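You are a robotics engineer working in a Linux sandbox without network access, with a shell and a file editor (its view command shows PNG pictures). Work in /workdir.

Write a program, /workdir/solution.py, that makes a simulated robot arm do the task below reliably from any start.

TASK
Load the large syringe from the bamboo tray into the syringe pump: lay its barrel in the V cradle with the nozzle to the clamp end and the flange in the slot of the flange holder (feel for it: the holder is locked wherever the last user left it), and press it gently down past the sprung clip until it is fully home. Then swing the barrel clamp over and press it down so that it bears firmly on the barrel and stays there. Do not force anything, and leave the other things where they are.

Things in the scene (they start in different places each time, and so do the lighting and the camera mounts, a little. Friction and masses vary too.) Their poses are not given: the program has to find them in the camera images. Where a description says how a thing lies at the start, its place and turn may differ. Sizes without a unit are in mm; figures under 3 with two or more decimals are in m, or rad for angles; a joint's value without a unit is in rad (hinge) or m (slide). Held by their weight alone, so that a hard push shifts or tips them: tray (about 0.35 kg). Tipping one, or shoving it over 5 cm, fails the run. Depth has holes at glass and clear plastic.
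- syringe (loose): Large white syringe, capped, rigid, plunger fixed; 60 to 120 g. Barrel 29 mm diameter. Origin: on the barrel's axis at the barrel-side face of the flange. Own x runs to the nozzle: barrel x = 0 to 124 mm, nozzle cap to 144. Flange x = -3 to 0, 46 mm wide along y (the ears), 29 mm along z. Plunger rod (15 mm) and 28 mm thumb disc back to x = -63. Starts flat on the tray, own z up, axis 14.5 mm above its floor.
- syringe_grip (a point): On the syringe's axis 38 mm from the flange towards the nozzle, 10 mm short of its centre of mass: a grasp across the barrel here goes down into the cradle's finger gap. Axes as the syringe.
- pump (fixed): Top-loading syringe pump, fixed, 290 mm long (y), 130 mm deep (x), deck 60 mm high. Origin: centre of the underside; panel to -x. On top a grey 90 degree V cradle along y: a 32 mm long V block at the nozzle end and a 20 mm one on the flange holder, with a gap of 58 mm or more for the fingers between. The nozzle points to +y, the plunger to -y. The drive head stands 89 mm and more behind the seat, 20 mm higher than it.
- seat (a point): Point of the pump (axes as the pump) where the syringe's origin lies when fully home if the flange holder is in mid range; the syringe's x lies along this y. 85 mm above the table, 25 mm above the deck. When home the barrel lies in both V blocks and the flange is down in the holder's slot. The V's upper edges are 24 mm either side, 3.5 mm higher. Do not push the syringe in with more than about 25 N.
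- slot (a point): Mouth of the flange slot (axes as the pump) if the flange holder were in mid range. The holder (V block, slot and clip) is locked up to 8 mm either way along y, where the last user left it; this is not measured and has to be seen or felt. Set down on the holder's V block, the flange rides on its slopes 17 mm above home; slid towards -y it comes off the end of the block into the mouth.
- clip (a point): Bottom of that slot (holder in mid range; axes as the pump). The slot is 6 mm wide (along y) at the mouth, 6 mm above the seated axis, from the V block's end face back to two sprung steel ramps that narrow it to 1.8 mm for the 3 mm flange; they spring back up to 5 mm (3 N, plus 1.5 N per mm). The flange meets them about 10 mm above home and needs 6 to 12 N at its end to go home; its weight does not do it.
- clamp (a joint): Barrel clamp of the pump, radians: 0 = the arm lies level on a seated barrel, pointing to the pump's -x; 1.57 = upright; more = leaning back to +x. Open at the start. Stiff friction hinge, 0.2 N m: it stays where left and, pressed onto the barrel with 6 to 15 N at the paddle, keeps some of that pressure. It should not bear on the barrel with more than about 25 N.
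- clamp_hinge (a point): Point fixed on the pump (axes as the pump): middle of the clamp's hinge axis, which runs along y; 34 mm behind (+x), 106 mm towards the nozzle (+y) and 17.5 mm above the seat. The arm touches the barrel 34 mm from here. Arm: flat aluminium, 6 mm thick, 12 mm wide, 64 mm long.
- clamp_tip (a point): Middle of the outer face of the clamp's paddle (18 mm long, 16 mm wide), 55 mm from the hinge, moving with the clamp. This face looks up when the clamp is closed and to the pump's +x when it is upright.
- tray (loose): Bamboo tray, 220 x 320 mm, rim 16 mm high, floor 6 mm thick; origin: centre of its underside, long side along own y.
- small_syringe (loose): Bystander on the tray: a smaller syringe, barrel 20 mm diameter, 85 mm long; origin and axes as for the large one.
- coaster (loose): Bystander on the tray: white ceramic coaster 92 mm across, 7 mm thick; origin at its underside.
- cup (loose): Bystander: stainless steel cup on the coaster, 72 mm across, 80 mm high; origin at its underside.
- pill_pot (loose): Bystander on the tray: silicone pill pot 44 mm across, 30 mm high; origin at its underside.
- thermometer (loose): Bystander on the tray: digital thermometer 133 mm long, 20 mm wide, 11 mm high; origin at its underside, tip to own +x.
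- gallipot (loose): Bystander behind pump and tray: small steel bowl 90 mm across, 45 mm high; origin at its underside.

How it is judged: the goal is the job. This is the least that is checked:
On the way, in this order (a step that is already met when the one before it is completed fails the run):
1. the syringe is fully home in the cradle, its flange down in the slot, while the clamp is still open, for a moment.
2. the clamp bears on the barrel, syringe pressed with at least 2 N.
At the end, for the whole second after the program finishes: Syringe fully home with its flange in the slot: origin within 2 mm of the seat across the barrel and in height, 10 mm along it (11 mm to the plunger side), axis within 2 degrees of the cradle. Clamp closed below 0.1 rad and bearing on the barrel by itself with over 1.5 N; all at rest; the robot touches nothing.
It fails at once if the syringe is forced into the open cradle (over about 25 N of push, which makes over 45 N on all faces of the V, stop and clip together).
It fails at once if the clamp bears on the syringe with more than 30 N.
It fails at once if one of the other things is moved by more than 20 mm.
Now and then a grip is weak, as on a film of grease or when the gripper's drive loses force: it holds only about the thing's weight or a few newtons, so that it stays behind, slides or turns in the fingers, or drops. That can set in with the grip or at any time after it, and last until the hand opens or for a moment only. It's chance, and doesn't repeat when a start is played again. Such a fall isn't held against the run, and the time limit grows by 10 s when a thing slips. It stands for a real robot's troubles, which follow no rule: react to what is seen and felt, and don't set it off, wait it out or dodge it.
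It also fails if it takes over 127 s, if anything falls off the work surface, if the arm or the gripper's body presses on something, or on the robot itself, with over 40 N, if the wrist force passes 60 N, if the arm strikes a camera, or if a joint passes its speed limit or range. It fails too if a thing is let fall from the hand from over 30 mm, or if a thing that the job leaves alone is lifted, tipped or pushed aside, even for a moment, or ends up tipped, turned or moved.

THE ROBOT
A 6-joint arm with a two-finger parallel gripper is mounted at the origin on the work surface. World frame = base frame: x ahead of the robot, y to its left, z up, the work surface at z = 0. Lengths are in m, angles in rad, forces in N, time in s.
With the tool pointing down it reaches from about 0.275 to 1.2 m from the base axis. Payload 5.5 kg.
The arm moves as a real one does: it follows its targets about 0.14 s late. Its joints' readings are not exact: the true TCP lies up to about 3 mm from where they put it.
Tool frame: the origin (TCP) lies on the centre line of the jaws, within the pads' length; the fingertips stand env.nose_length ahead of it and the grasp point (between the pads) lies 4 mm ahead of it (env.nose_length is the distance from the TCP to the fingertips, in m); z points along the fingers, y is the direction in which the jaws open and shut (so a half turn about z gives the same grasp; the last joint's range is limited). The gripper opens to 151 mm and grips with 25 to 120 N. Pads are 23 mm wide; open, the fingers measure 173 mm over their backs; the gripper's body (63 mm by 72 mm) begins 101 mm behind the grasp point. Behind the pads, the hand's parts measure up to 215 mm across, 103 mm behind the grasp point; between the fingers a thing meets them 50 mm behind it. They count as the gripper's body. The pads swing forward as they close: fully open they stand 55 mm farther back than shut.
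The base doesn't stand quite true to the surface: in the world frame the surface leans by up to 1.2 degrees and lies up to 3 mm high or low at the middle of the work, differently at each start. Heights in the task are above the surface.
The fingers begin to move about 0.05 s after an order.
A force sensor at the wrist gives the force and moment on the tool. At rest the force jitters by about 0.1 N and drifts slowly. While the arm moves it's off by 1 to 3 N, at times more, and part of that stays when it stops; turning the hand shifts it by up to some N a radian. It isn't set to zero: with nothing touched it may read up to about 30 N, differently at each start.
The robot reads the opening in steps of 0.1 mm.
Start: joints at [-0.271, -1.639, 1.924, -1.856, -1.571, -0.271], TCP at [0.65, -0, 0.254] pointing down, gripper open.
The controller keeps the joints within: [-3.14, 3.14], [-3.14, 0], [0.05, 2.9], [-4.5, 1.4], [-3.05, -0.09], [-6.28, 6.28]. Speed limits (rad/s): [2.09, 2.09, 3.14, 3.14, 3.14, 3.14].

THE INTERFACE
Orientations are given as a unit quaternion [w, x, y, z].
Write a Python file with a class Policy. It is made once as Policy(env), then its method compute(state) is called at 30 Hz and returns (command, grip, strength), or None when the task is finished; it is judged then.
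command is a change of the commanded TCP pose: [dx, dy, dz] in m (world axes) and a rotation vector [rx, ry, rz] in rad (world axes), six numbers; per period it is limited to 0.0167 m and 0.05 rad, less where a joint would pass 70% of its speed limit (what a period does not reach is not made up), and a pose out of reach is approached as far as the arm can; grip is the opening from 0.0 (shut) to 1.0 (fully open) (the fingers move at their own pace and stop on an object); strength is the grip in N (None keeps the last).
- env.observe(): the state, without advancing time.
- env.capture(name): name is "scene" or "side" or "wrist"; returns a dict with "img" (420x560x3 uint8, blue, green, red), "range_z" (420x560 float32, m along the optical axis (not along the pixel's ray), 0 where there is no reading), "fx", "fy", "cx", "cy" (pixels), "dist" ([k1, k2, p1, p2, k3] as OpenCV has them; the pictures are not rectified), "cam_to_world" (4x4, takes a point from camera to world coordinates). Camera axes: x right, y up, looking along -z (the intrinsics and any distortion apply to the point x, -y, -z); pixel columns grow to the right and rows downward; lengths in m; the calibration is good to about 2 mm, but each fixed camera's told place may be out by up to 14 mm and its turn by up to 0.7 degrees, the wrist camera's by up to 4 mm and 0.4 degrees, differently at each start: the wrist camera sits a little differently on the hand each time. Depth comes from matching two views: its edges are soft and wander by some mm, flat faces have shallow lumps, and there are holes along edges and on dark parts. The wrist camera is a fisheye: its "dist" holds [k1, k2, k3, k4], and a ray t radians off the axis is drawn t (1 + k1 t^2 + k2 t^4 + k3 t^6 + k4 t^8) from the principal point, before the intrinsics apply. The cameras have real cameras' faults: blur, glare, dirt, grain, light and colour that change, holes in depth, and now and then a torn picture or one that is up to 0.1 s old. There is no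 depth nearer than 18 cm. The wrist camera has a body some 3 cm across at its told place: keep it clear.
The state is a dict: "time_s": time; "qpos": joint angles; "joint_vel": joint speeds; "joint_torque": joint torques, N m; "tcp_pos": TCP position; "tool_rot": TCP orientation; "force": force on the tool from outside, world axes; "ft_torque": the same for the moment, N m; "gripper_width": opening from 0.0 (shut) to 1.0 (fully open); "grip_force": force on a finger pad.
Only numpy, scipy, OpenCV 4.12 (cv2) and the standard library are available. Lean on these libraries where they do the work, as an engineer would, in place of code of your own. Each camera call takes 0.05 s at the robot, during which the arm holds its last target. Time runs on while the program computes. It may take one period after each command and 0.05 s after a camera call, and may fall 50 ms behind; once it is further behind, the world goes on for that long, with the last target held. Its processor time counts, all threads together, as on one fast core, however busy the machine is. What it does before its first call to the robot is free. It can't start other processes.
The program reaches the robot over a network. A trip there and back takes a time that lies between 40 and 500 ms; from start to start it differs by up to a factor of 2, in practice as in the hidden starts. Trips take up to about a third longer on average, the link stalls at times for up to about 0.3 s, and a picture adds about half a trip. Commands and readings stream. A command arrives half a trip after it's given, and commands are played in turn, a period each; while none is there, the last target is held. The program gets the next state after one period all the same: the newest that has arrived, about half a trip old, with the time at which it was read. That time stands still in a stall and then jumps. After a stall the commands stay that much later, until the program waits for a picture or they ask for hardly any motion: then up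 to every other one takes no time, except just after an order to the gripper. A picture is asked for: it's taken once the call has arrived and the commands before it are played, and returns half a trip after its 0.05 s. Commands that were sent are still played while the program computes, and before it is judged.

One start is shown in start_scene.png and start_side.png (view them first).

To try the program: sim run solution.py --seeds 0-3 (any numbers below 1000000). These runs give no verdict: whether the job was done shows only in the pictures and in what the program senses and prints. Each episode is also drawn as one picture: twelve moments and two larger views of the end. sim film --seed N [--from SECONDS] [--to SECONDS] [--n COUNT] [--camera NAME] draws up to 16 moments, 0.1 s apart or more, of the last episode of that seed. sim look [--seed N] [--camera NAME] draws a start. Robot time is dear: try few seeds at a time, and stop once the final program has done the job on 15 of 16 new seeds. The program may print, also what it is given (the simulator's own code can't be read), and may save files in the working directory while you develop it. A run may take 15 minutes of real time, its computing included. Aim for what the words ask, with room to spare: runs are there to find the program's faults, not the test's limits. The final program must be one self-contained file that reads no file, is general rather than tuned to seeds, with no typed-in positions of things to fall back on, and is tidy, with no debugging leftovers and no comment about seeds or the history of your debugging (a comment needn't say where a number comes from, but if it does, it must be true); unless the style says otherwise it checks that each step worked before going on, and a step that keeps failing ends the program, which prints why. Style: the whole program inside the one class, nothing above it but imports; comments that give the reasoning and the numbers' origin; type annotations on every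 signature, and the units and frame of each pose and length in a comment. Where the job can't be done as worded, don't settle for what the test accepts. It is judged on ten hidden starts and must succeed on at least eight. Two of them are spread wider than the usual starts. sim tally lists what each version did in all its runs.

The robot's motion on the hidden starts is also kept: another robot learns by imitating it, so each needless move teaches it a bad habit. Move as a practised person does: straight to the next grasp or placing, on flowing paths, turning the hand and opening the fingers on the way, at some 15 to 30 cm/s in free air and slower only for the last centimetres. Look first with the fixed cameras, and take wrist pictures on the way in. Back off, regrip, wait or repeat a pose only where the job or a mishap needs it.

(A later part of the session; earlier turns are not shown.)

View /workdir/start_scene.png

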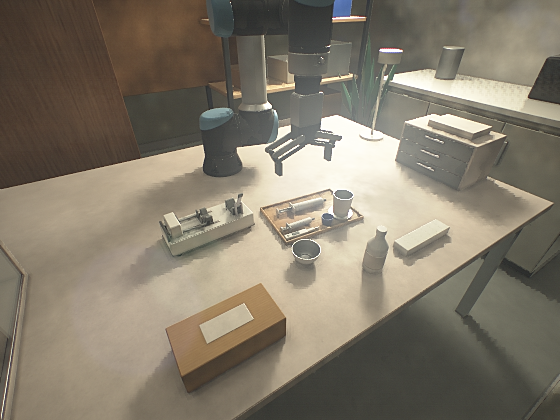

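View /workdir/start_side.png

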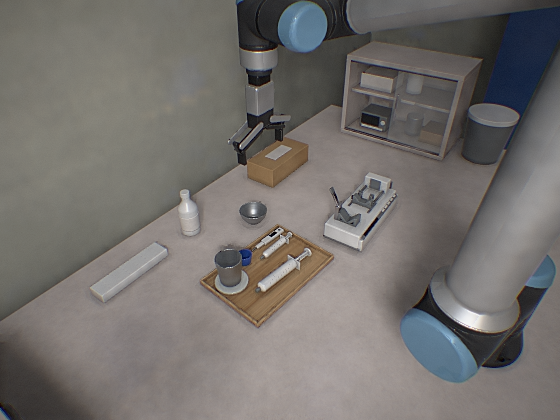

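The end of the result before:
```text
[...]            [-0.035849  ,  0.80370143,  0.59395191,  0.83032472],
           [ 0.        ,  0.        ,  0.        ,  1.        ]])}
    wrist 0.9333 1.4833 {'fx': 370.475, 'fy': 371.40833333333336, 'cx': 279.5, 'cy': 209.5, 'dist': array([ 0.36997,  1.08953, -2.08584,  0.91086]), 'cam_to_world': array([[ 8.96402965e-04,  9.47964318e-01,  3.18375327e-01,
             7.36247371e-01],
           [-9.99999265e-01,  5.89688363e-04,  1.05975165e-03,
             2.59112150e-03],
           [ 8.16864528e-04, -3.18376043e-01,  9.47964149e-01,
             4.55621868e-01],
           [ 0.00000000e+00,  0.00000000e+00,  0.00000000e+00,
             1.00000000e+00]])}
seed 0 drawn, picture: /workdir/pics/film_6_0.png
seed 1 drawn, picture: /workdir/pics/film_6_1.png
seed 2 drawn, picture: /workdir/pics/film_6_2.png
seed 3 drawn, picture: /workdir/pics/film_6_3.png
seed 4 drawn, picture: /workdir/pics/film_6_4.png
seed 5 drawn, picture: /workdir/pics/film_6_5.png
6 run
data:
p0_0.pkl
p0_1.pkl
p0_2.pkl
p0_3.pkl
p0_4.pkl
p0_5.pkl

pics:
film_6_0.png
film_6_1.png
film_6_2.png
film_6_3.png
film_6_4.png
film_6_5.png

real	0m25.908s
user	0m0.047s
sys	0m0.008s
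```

```bash
cd /workdir; cat > lib.py <<'E'
import numpy as np, cv2, pickle
def rays(c, fish):
    u,v=np.meshgrid(np.arange(560.),np.arange(420.))
    p=np.stack([u,v],-1).reshape(-1,1,2)
    K=np.array([[c['fx'],0,c['cx']],[0,c['fy'],c['cy']],[0,0,1]])
    n=cv2.fisheye.undistortPoints(p,K,np.array(c['dist'])) if fish else cv2.undistortPoints(p,K,np.array(c['dist']))
    n=n.reshape(420,560,2)
    return np.dstack([n[...,0],-n[...,1],-np.ones((420,560))])
def cloud(c):
    r=rays(c,len(c['dist'])==4)*c['range_z'][...,None]
    T=c['cam_to_world']
    return r@T[:3,:3].T+T[:3,3], c['range_z']>0
def top(P,col,x0,x1,y0,y1,res,zr=(0,0.12),rad=1):
    H=int((x1-x0)/res);W=int((y1-y0)/res)
    i=((x1-P[:,0])/res).astype(int);j=((y1-P[:,1])/res).astype(int)
    o=np.argsort(P[:,2]);i,j,P,col=i[o],j[o],P[o],col[o]
    m=(i>=rad)&(i<H-rad)&(j>=rad)&(j<W-rad)&(P[:,2]<0.16)
    a=np.zeros((H,W,3),np.uint8);b=a.copy()
    hz=cv2.applyColorMap(np.clip((P[:,2]-zr[0])/(zr[1]-zr[0])*255,0,255).astype(np.uint8)[:,None],cv2.COLORMAP_TURBO)[:,0]
    for di in range(-rad,rad+1):
      for dj in range(-rad,rad+1):
        a[i[m]+di,j[m]+dj]=col[m];b[i[m]+di,j[m]+dj]=hz[m]
    return a,b
E
cat > v0.py <<'E'
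from lib import *
ims=[]
for i in range(6):
    d=pickle.load(open(f'data/p0_{i}.pkl','rb'))
    ims.append(np.hstack([d[n]['img'] for n in('scene','side','wrist')]))
cv2.imwrite('a.png',np.vstack(ims[:3]));cv2.imwrite('a2.png',np.vstack(ims[3:]))
d=pickle.load(open(f'data/p0_0.pkl','rb'))
r=[]
for n in('scene','side','wrist'):
    P,m=cloud(d[n]); a,b=top(P[m],d[n]['img'][m],0.35,0.95,-0.45,0.45,0.0012);r.append(np.hstack([a,b]))
cv2.imwrite('b.png',np.vstack(r))
E
python3 v0.py
```

View /workdir/a.png

View /workdir/a2.png

View /workdir/b.png

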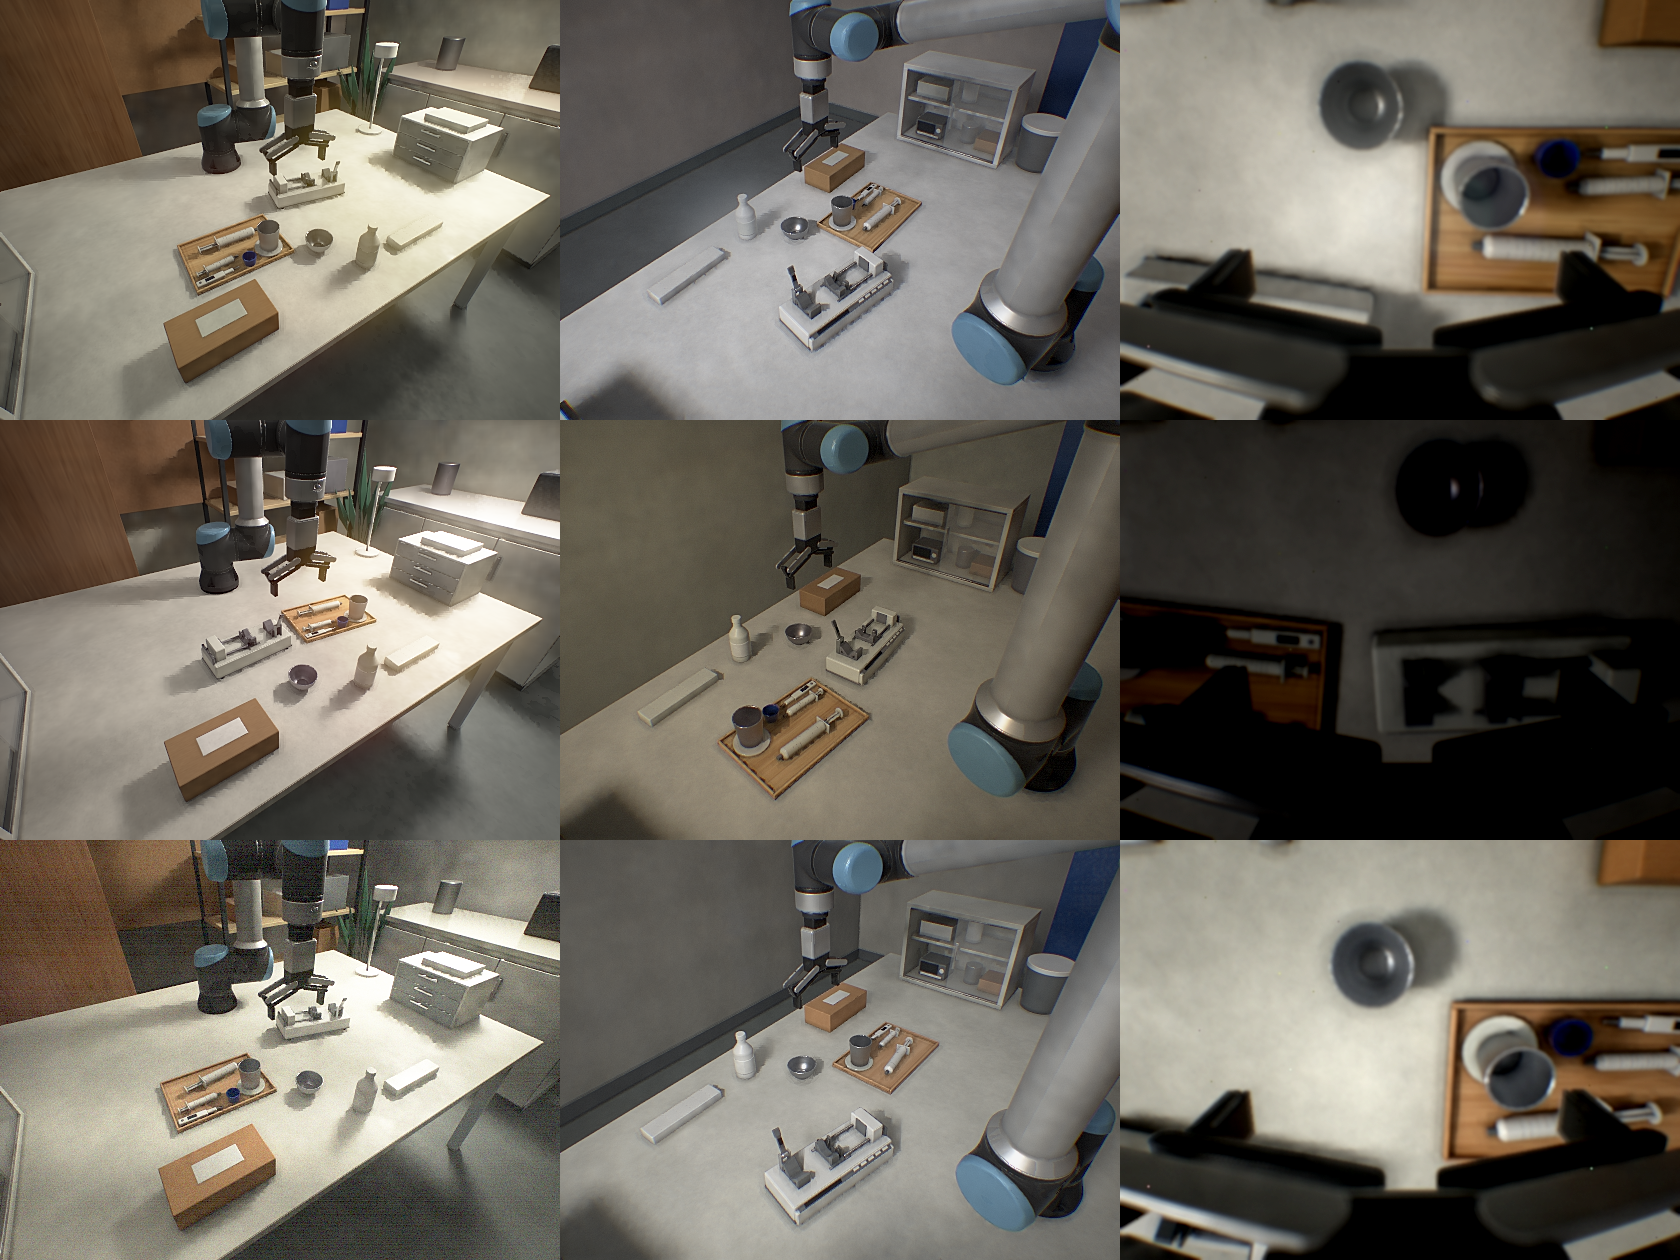

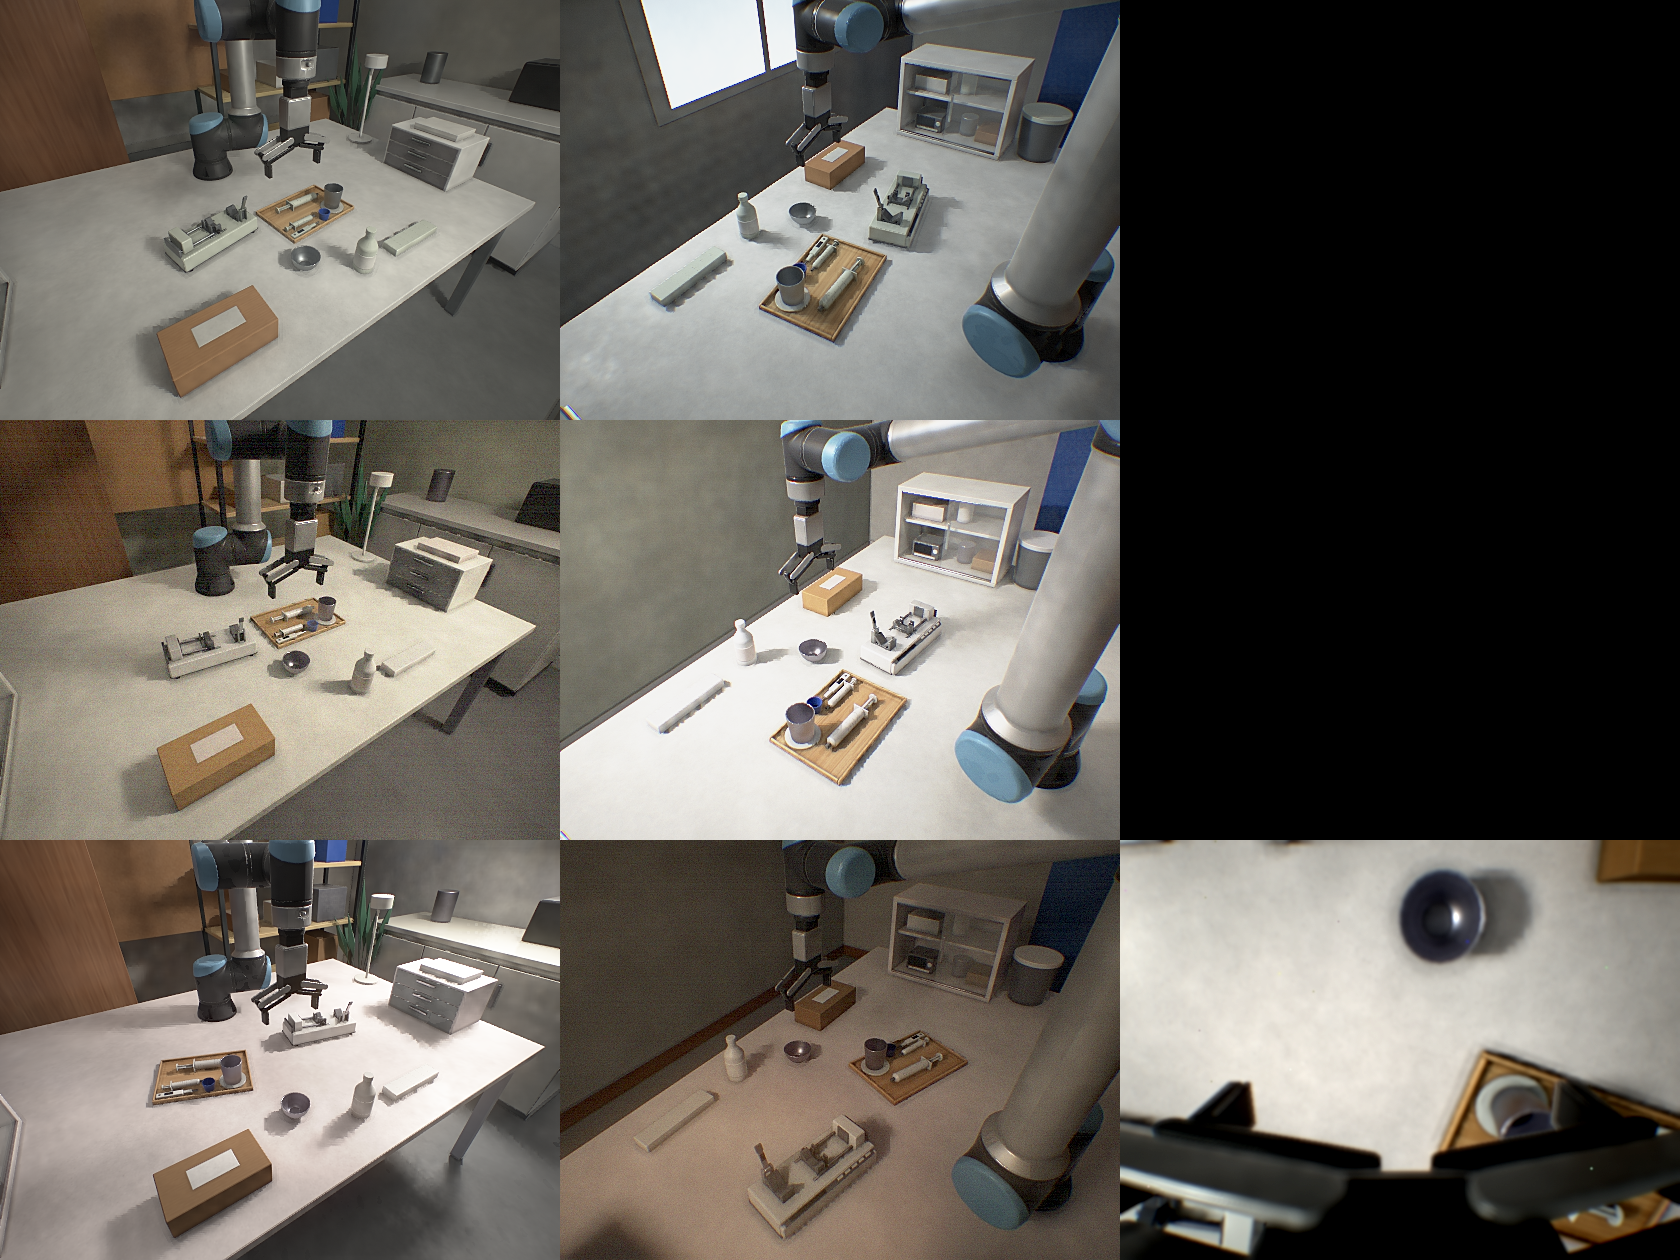

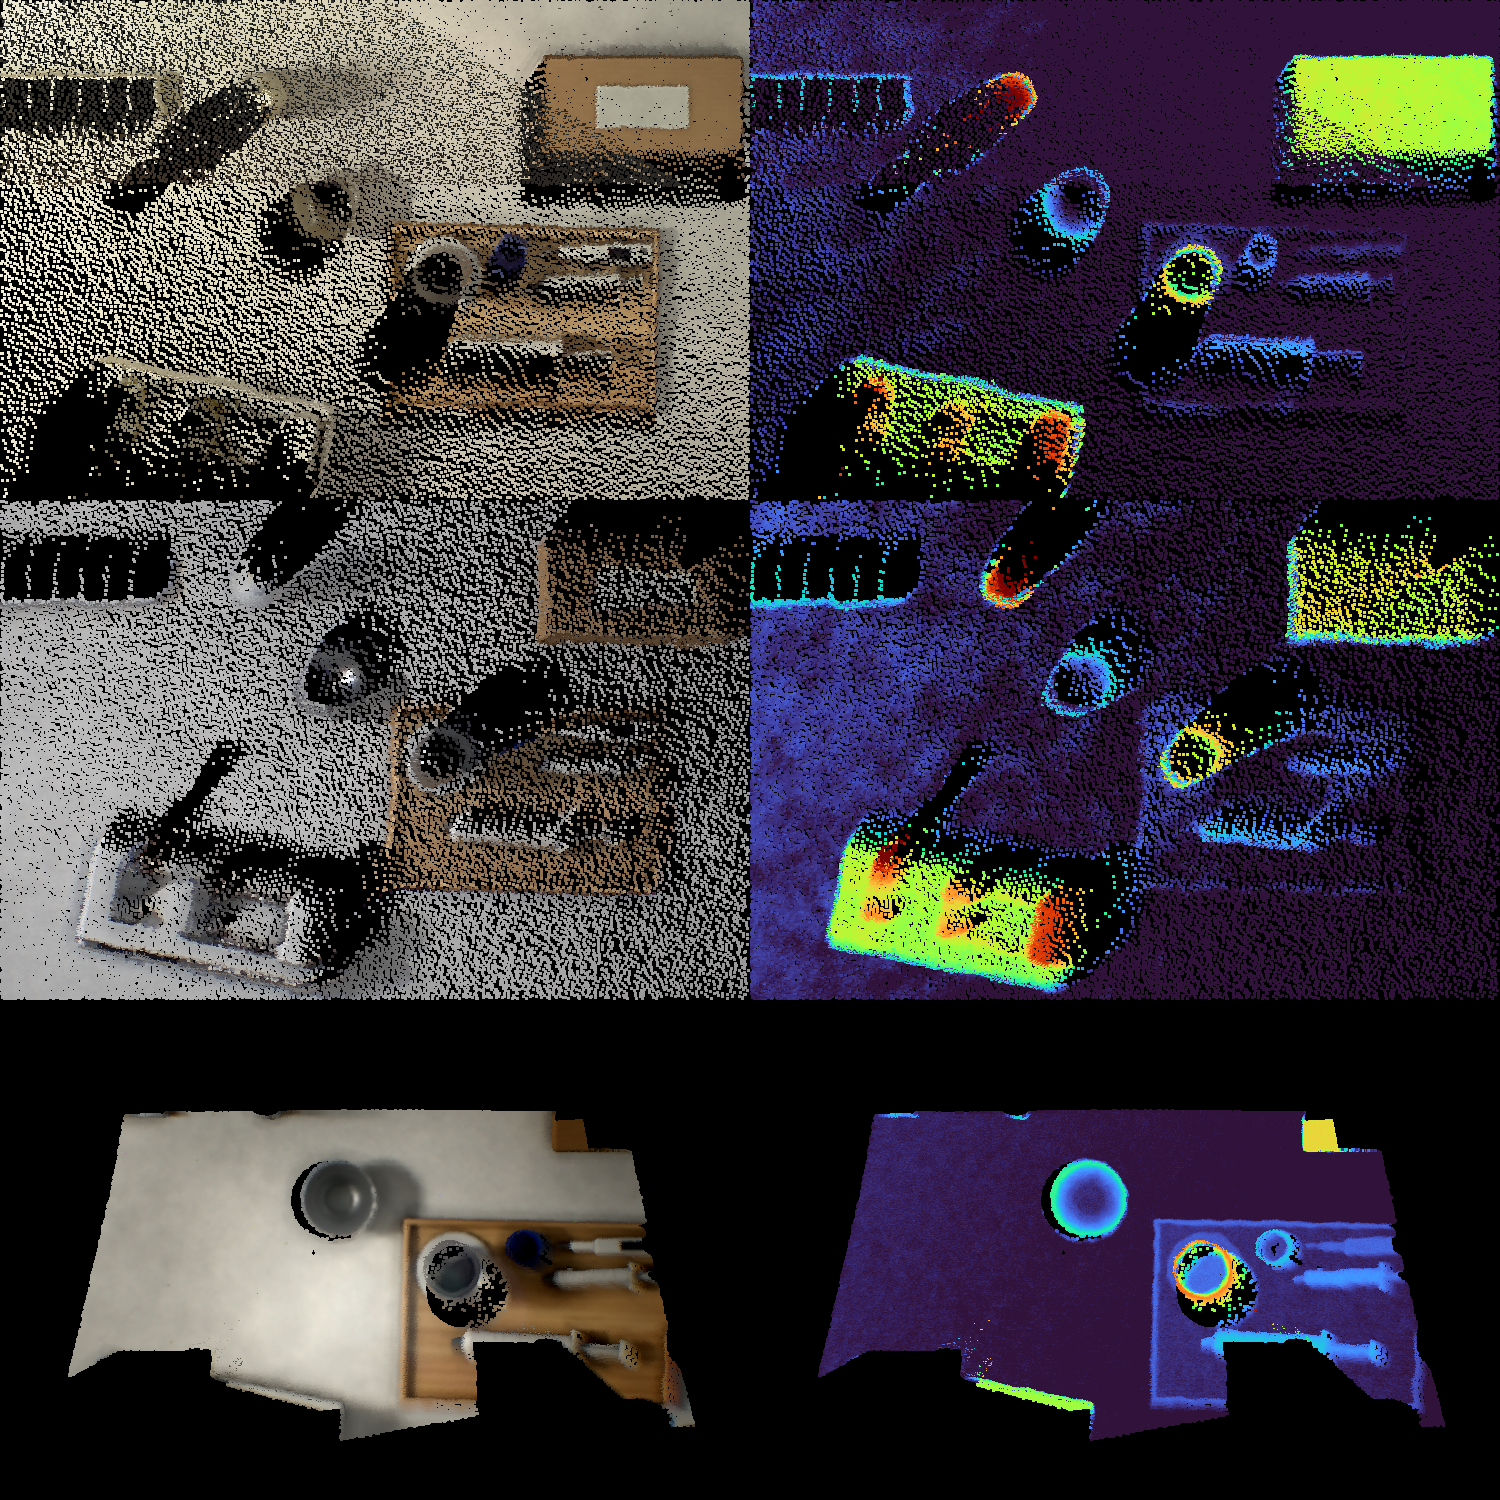

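```bash
cd /workdir; cat > v0.py <<'E'
from lib import *
r=[]
for i in range(6):
    d=pickle.load(open(f'data/p0_{i}.pkl','rb'))
    c=d['wrist'];print(c['img'].mean(),c['img'].max(),(c['range_z']>0).mean())
    z=cv2.applyColorMap(np.clip((c['range_z']-0.15)/0.4*255,0,255).astype(np.uint8),cv2.COLORMAP_TURBO);z[c['range_z']==0]=0
    r.append(z)
cv2.imwrite('b.png',np.vstack([np.hstack(r[:3]),np.hstack(r[3:])]))
E
python3 v0.py; sim look --seed 0 --camera wrist; sim look --seed 3 --camera wrist; sim look --seed 3 --camera xx
```

View /workdir/b.png

View /workdir/pics/film_6_0.png

```text
100.33632653061224 234 0.6680399659863946
18.655066609977325 96 0.6031122448979592
114.62632227891156 247 0.6048384353741496
0.0 0 0.5697066326530612
0.0 0 0.5549489795918368
130.51093679138322 255 0.6459268707482994
picture: /workdir/pics/look_1.png
picture: /workdir/pics/look_2.png
refused: cameras: scene, side, wrist
```

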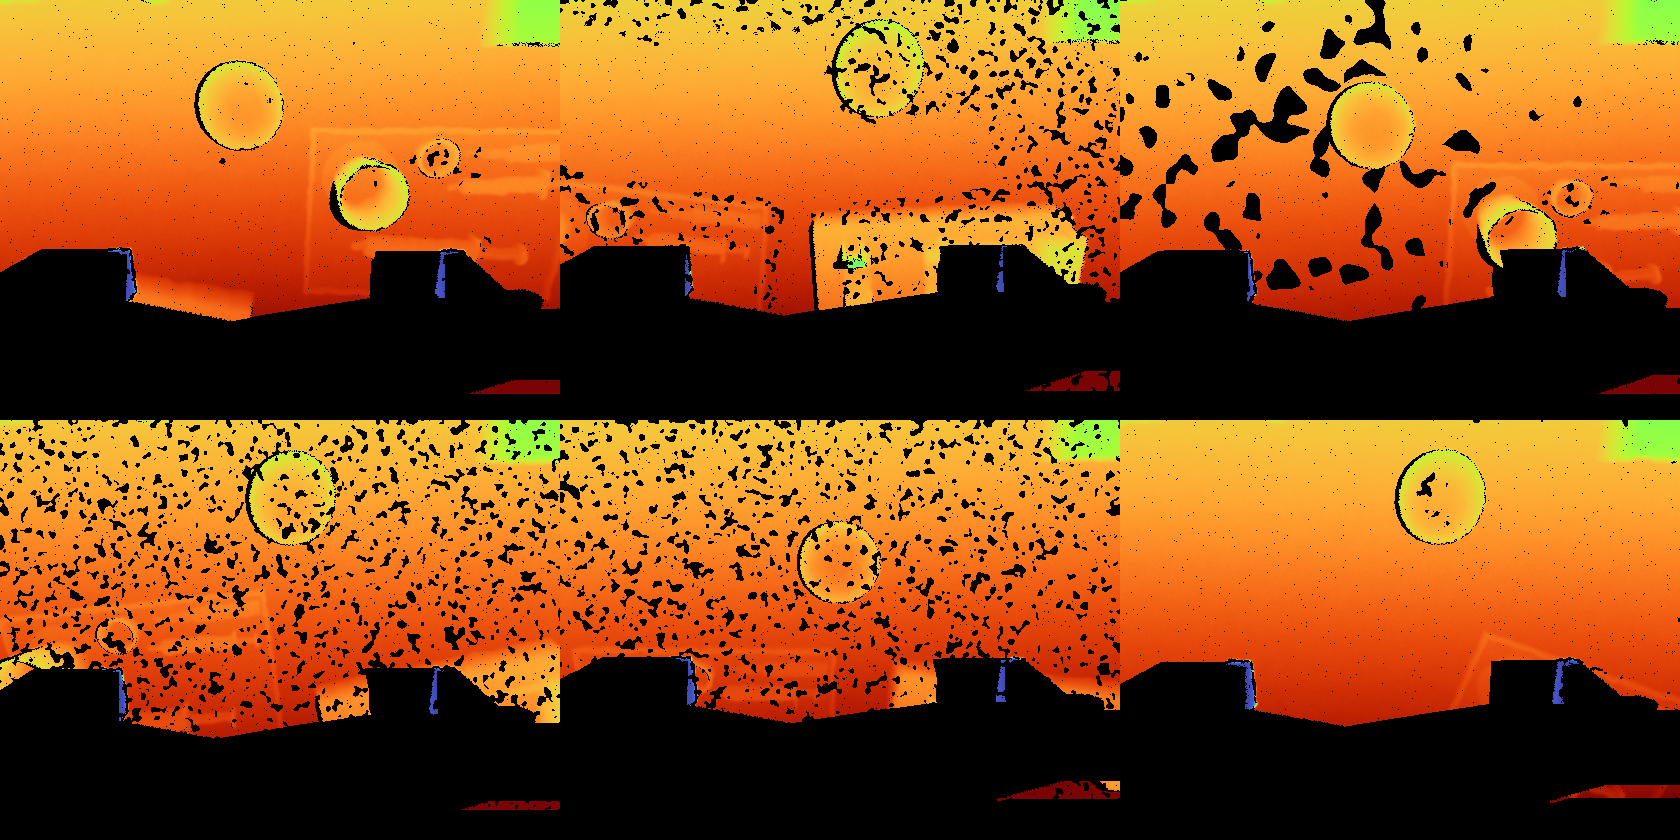

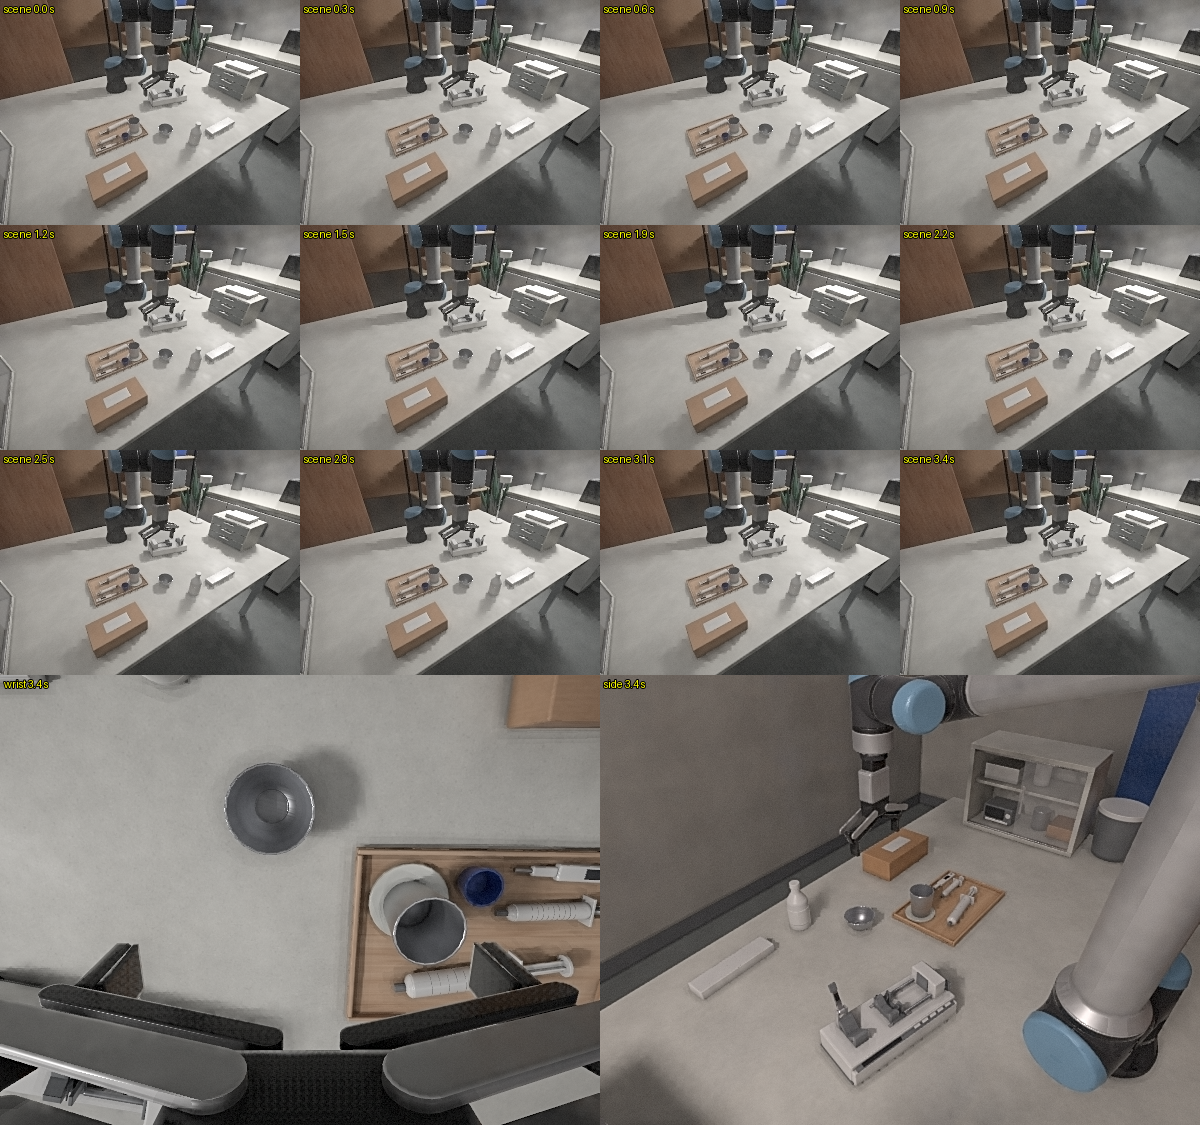

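```bash
cd /workdir; cat >> lib.py <<'E'
def plane(P):
    m=(P[:,0]>0.25)&(P[:,0]<0.95)&(abs(P[:,1])<0.55)&(abs(P[:,2])<0.04)
    Q=P[m][::7];A=np.c_[Q[:,:2],np.ones(len(Q))]
    k=np.ones(len(Q),bool)
    for t in (0.02,0.012,0.008,0.005,0.004,0.004):
        c=np.linalg.lstsq(A[k],Q[k,2],rcond=None)[0];k=abs(A@c-Q[:,2])<t
    return c
E
cat > v0.py <<'E'
from lib import *
r=[]
for i in range(6):
    d=pickle.load(open(f'data/p0_{i}.pkl','rb'));q=[]
    for n in('scene','side','wrist'):
        P,m=cloud(d[n]);P=P[m];c=plane(P);print(i,n,c.round(4),(c@[.6,0,1]).round(4));P[:,2]-=P[:,:2]@c[:2]+c[2]
        if n!='wrist': q.append(top(P,d[n]['img'][m],0.25,0.85,-0.5,0.5,0.0018)[1])
    r.append(np.hstack(q))
cv2.imwrite('b.png',np.vstack(r))
E
python3 v0.py
```

View /workdir/b.png

```text
0 scene [ 0.0013  0.0242 -0.0048] -0.0041
0 side [ 0.0112  0.0182 -0.0082] -0.0015
0 wrist [-0.003   0.0033  0.0025] 0.0006
1 scene [ 0.0221  0.0024 -0.0213] -0.0081
1 side [ 0.0219 -0.0055 -0.0045] 0.0087
1 wrist [ 0.0168  0.0076 -0.0081] 0.002
2 scene [-0.0087  0.0196  0.0254] 0.0202
2 side [-0.0103  0.016  -0.0093] -0.0155
2 wrist [-0.0041  0.0126  0.0088] 0.0063
3 scene [-0.0157  0.0035  0.0053] -0.0041
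3 side [-0.0215 -0.0047  0.0063] -0.0066
3 wrist [-0.0271  0.0009  0.0192] 0.0029
4 scene [-0.006   0.0117  0.0047] 0.0012
4 side [ 0.0017  0.0232 -0.0042] -0.0032
4 wrist [ 0.0003  0.0147 -0.0026] -0.0025
5 scene [-0.0208 -0.0046  0.0285] 0.016
5 side [-0.02    0.0003  0.0015] -0.0105
5 wrist [-0.0124 -0.004   0.0116] 0.0041
```

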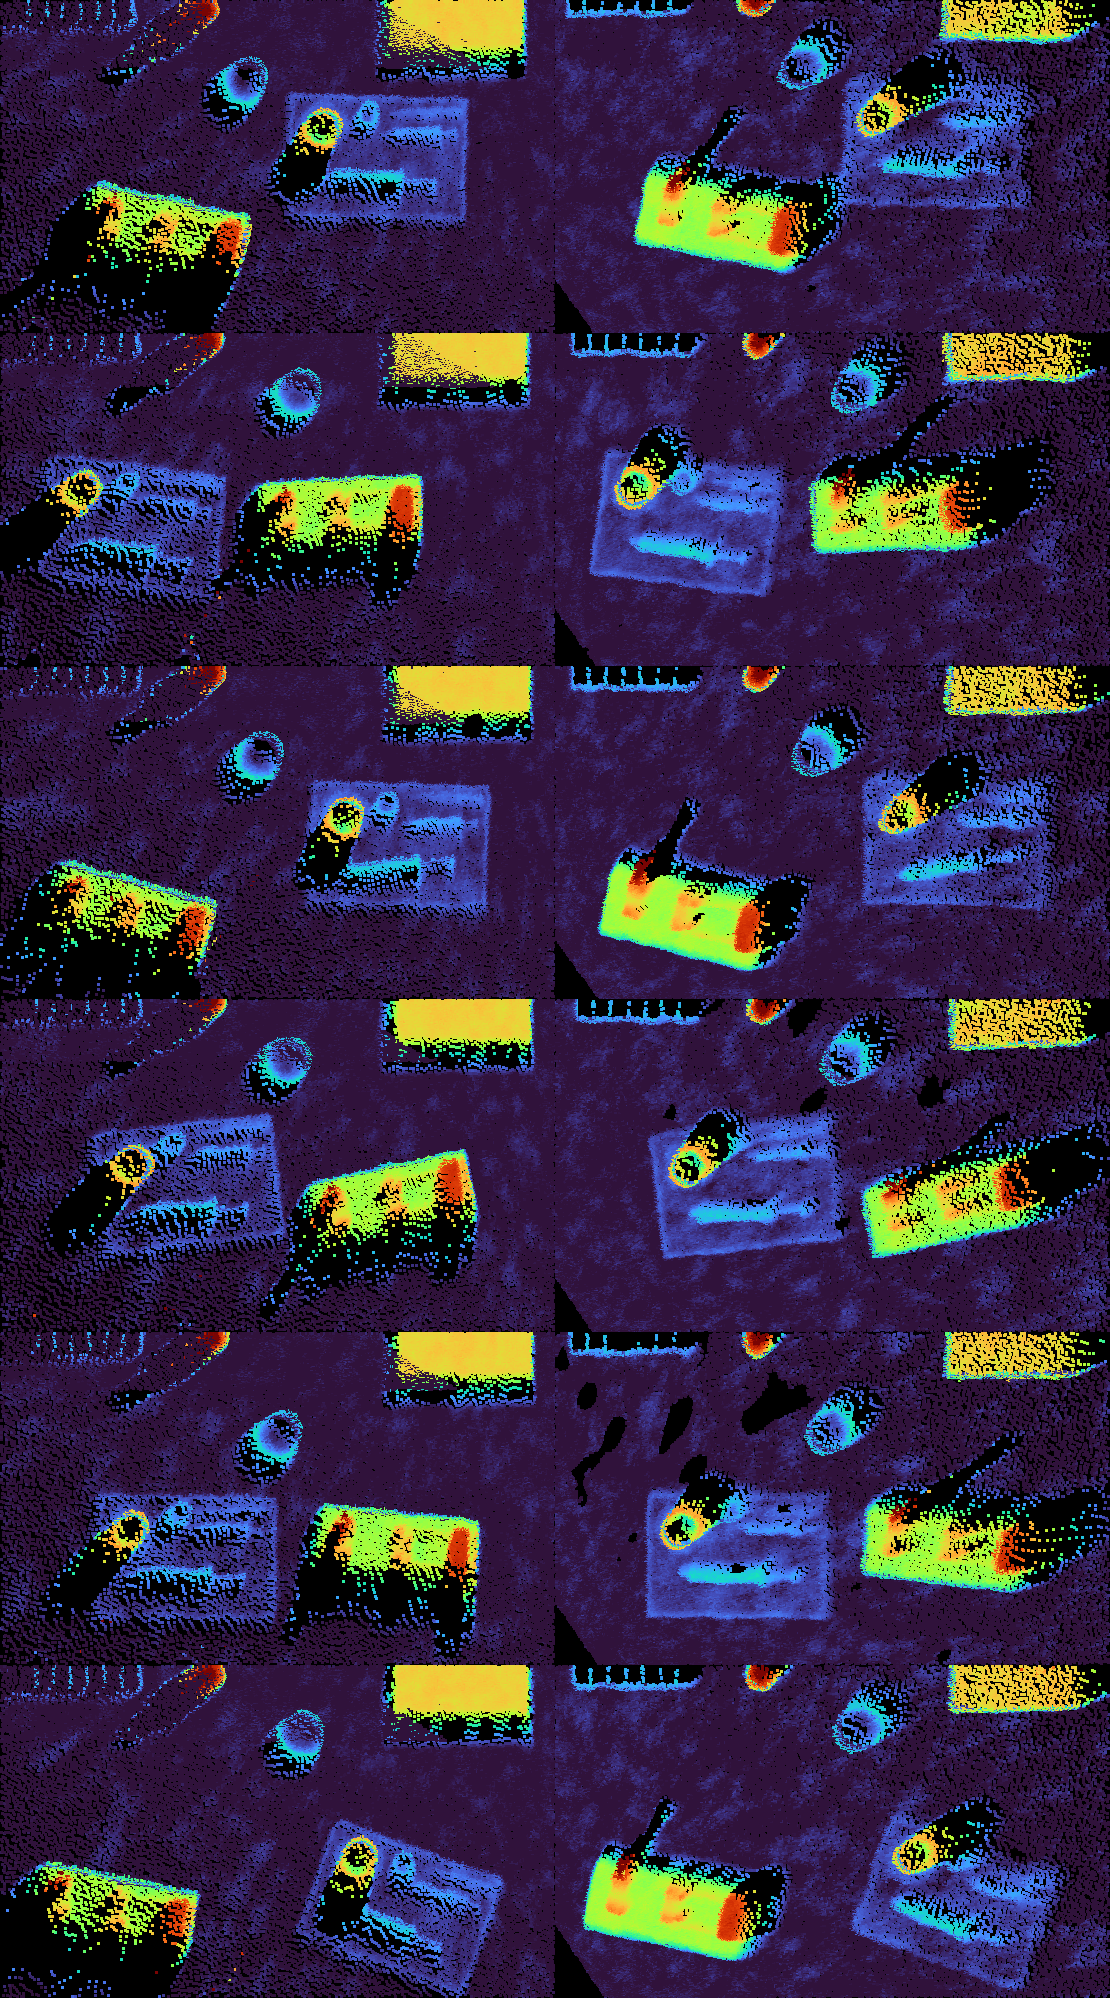

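```bash
cd /workdir; cat > probe1.py <<'E'
import numpy as np, pickle
from scipy.spatial.transform import Rotation as R
def down(y): return R.from_euler('z',y)*R.from_euler('x',np.pi)
class Policy:
    def __init__(s, env):
        s.env=env; s.g=s.run(); s.grip=1.0; s.log=[]; s.pics=[]
    def compute(s, st):
        s.st=st
        try: c=next(s.g)
        except StopIteration:
            pickle.dump((s.log,s.pics),open('data/p1.pkl','wb')); return None
        s.log.append((st,s.p.copy(),s.grip))
        return c,s.grip,60
    def move(s,p,r,v=0.25):
        p0,r0=s.p.copy(),s.r; dr=(r*r0.inv()).as_rotvec()
        n=int(30*max(1.6*np.linalg.norm(p-p0)/v,1.6*np.linalg.norm(dr)/1.2,0.3))
        for i in range(1,n+1):
            u=(1-np.cos(np.pi*i/n))/2; q=p0+u*(p-p0); rr=R.from_rotvec(u*dr)*r0
            c=np.r_[q-s.p,(rr*s.r.inv()).as_rotvec()]; s.p,s.r=q,rr
            yield c
    def wait(s,n):
        for i in range(n): yield np.zeros(6)
    def pic(s):
        yield from s.wait(10)
        s.pics.append((s.env.capture('wrist'),s.env.observe()))
    def run(s):
        s.p=s.st['tcp_pos'].copy(); s.r=down(0)
        a=np.radians(-11); c=np.array([.463,.176,0]); Rp=R.from_euler('z',a)
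        s.grip=0.4
        for (x,y,z,w) in [(0,.04,.22,-90),(0,.06,.17,-90),(0,.13,.19,-90),(-.03,.06,.19,0),(-.03,-.04,.19,0),(0,0,.19,90)]:
            yield from s.move(c+Rp.apply([x,y,z]),down(a+np.radians(w)))
            yield from s.pic()
        yield from s.move(np.array([.54,-.15,.17]),down(np.radians(-93)))
        yield from s.pic()
        yield from s.move(np.array([.54,-.17,.11]),down(np.radians(-93)))
        yield from s.pic()
E
time sim run probe1.py --seeds 0
cat > v1.py <<'E'
from lib import *
log,pics=pickle.load(open('data/p1.pkl','rb'))
r=[]
for c,st in pics:
    P,m=cloud(c)
    z=cv2.applyColorMap(np.clip((P[...,2])/0.12*255,0,255).astype(np.uint8),cv2.COLORMAP_TURBO);z[~m]=0
    r.append(np.hstack([c['img'],z]))
cv2.imwrite('a.png',np.vstack([np.hstack(r[i:i+2]) for i in range(0,8,2)]))
E
python3 v1.py
```

View /workdir/a.png

```text
seed 0: ran (21.06 s)
  peaks (forces smoothed over 0.04 s; joint_speed as a share of its limit): {'wrist_N': 2.25, 'joint_speed': 0.45}
seed 0 drawn, picture: /workdir/pics/film_7_0.png
1 run

real	0m40.490s
user	0m0.050s
sys	0m0.019s
```

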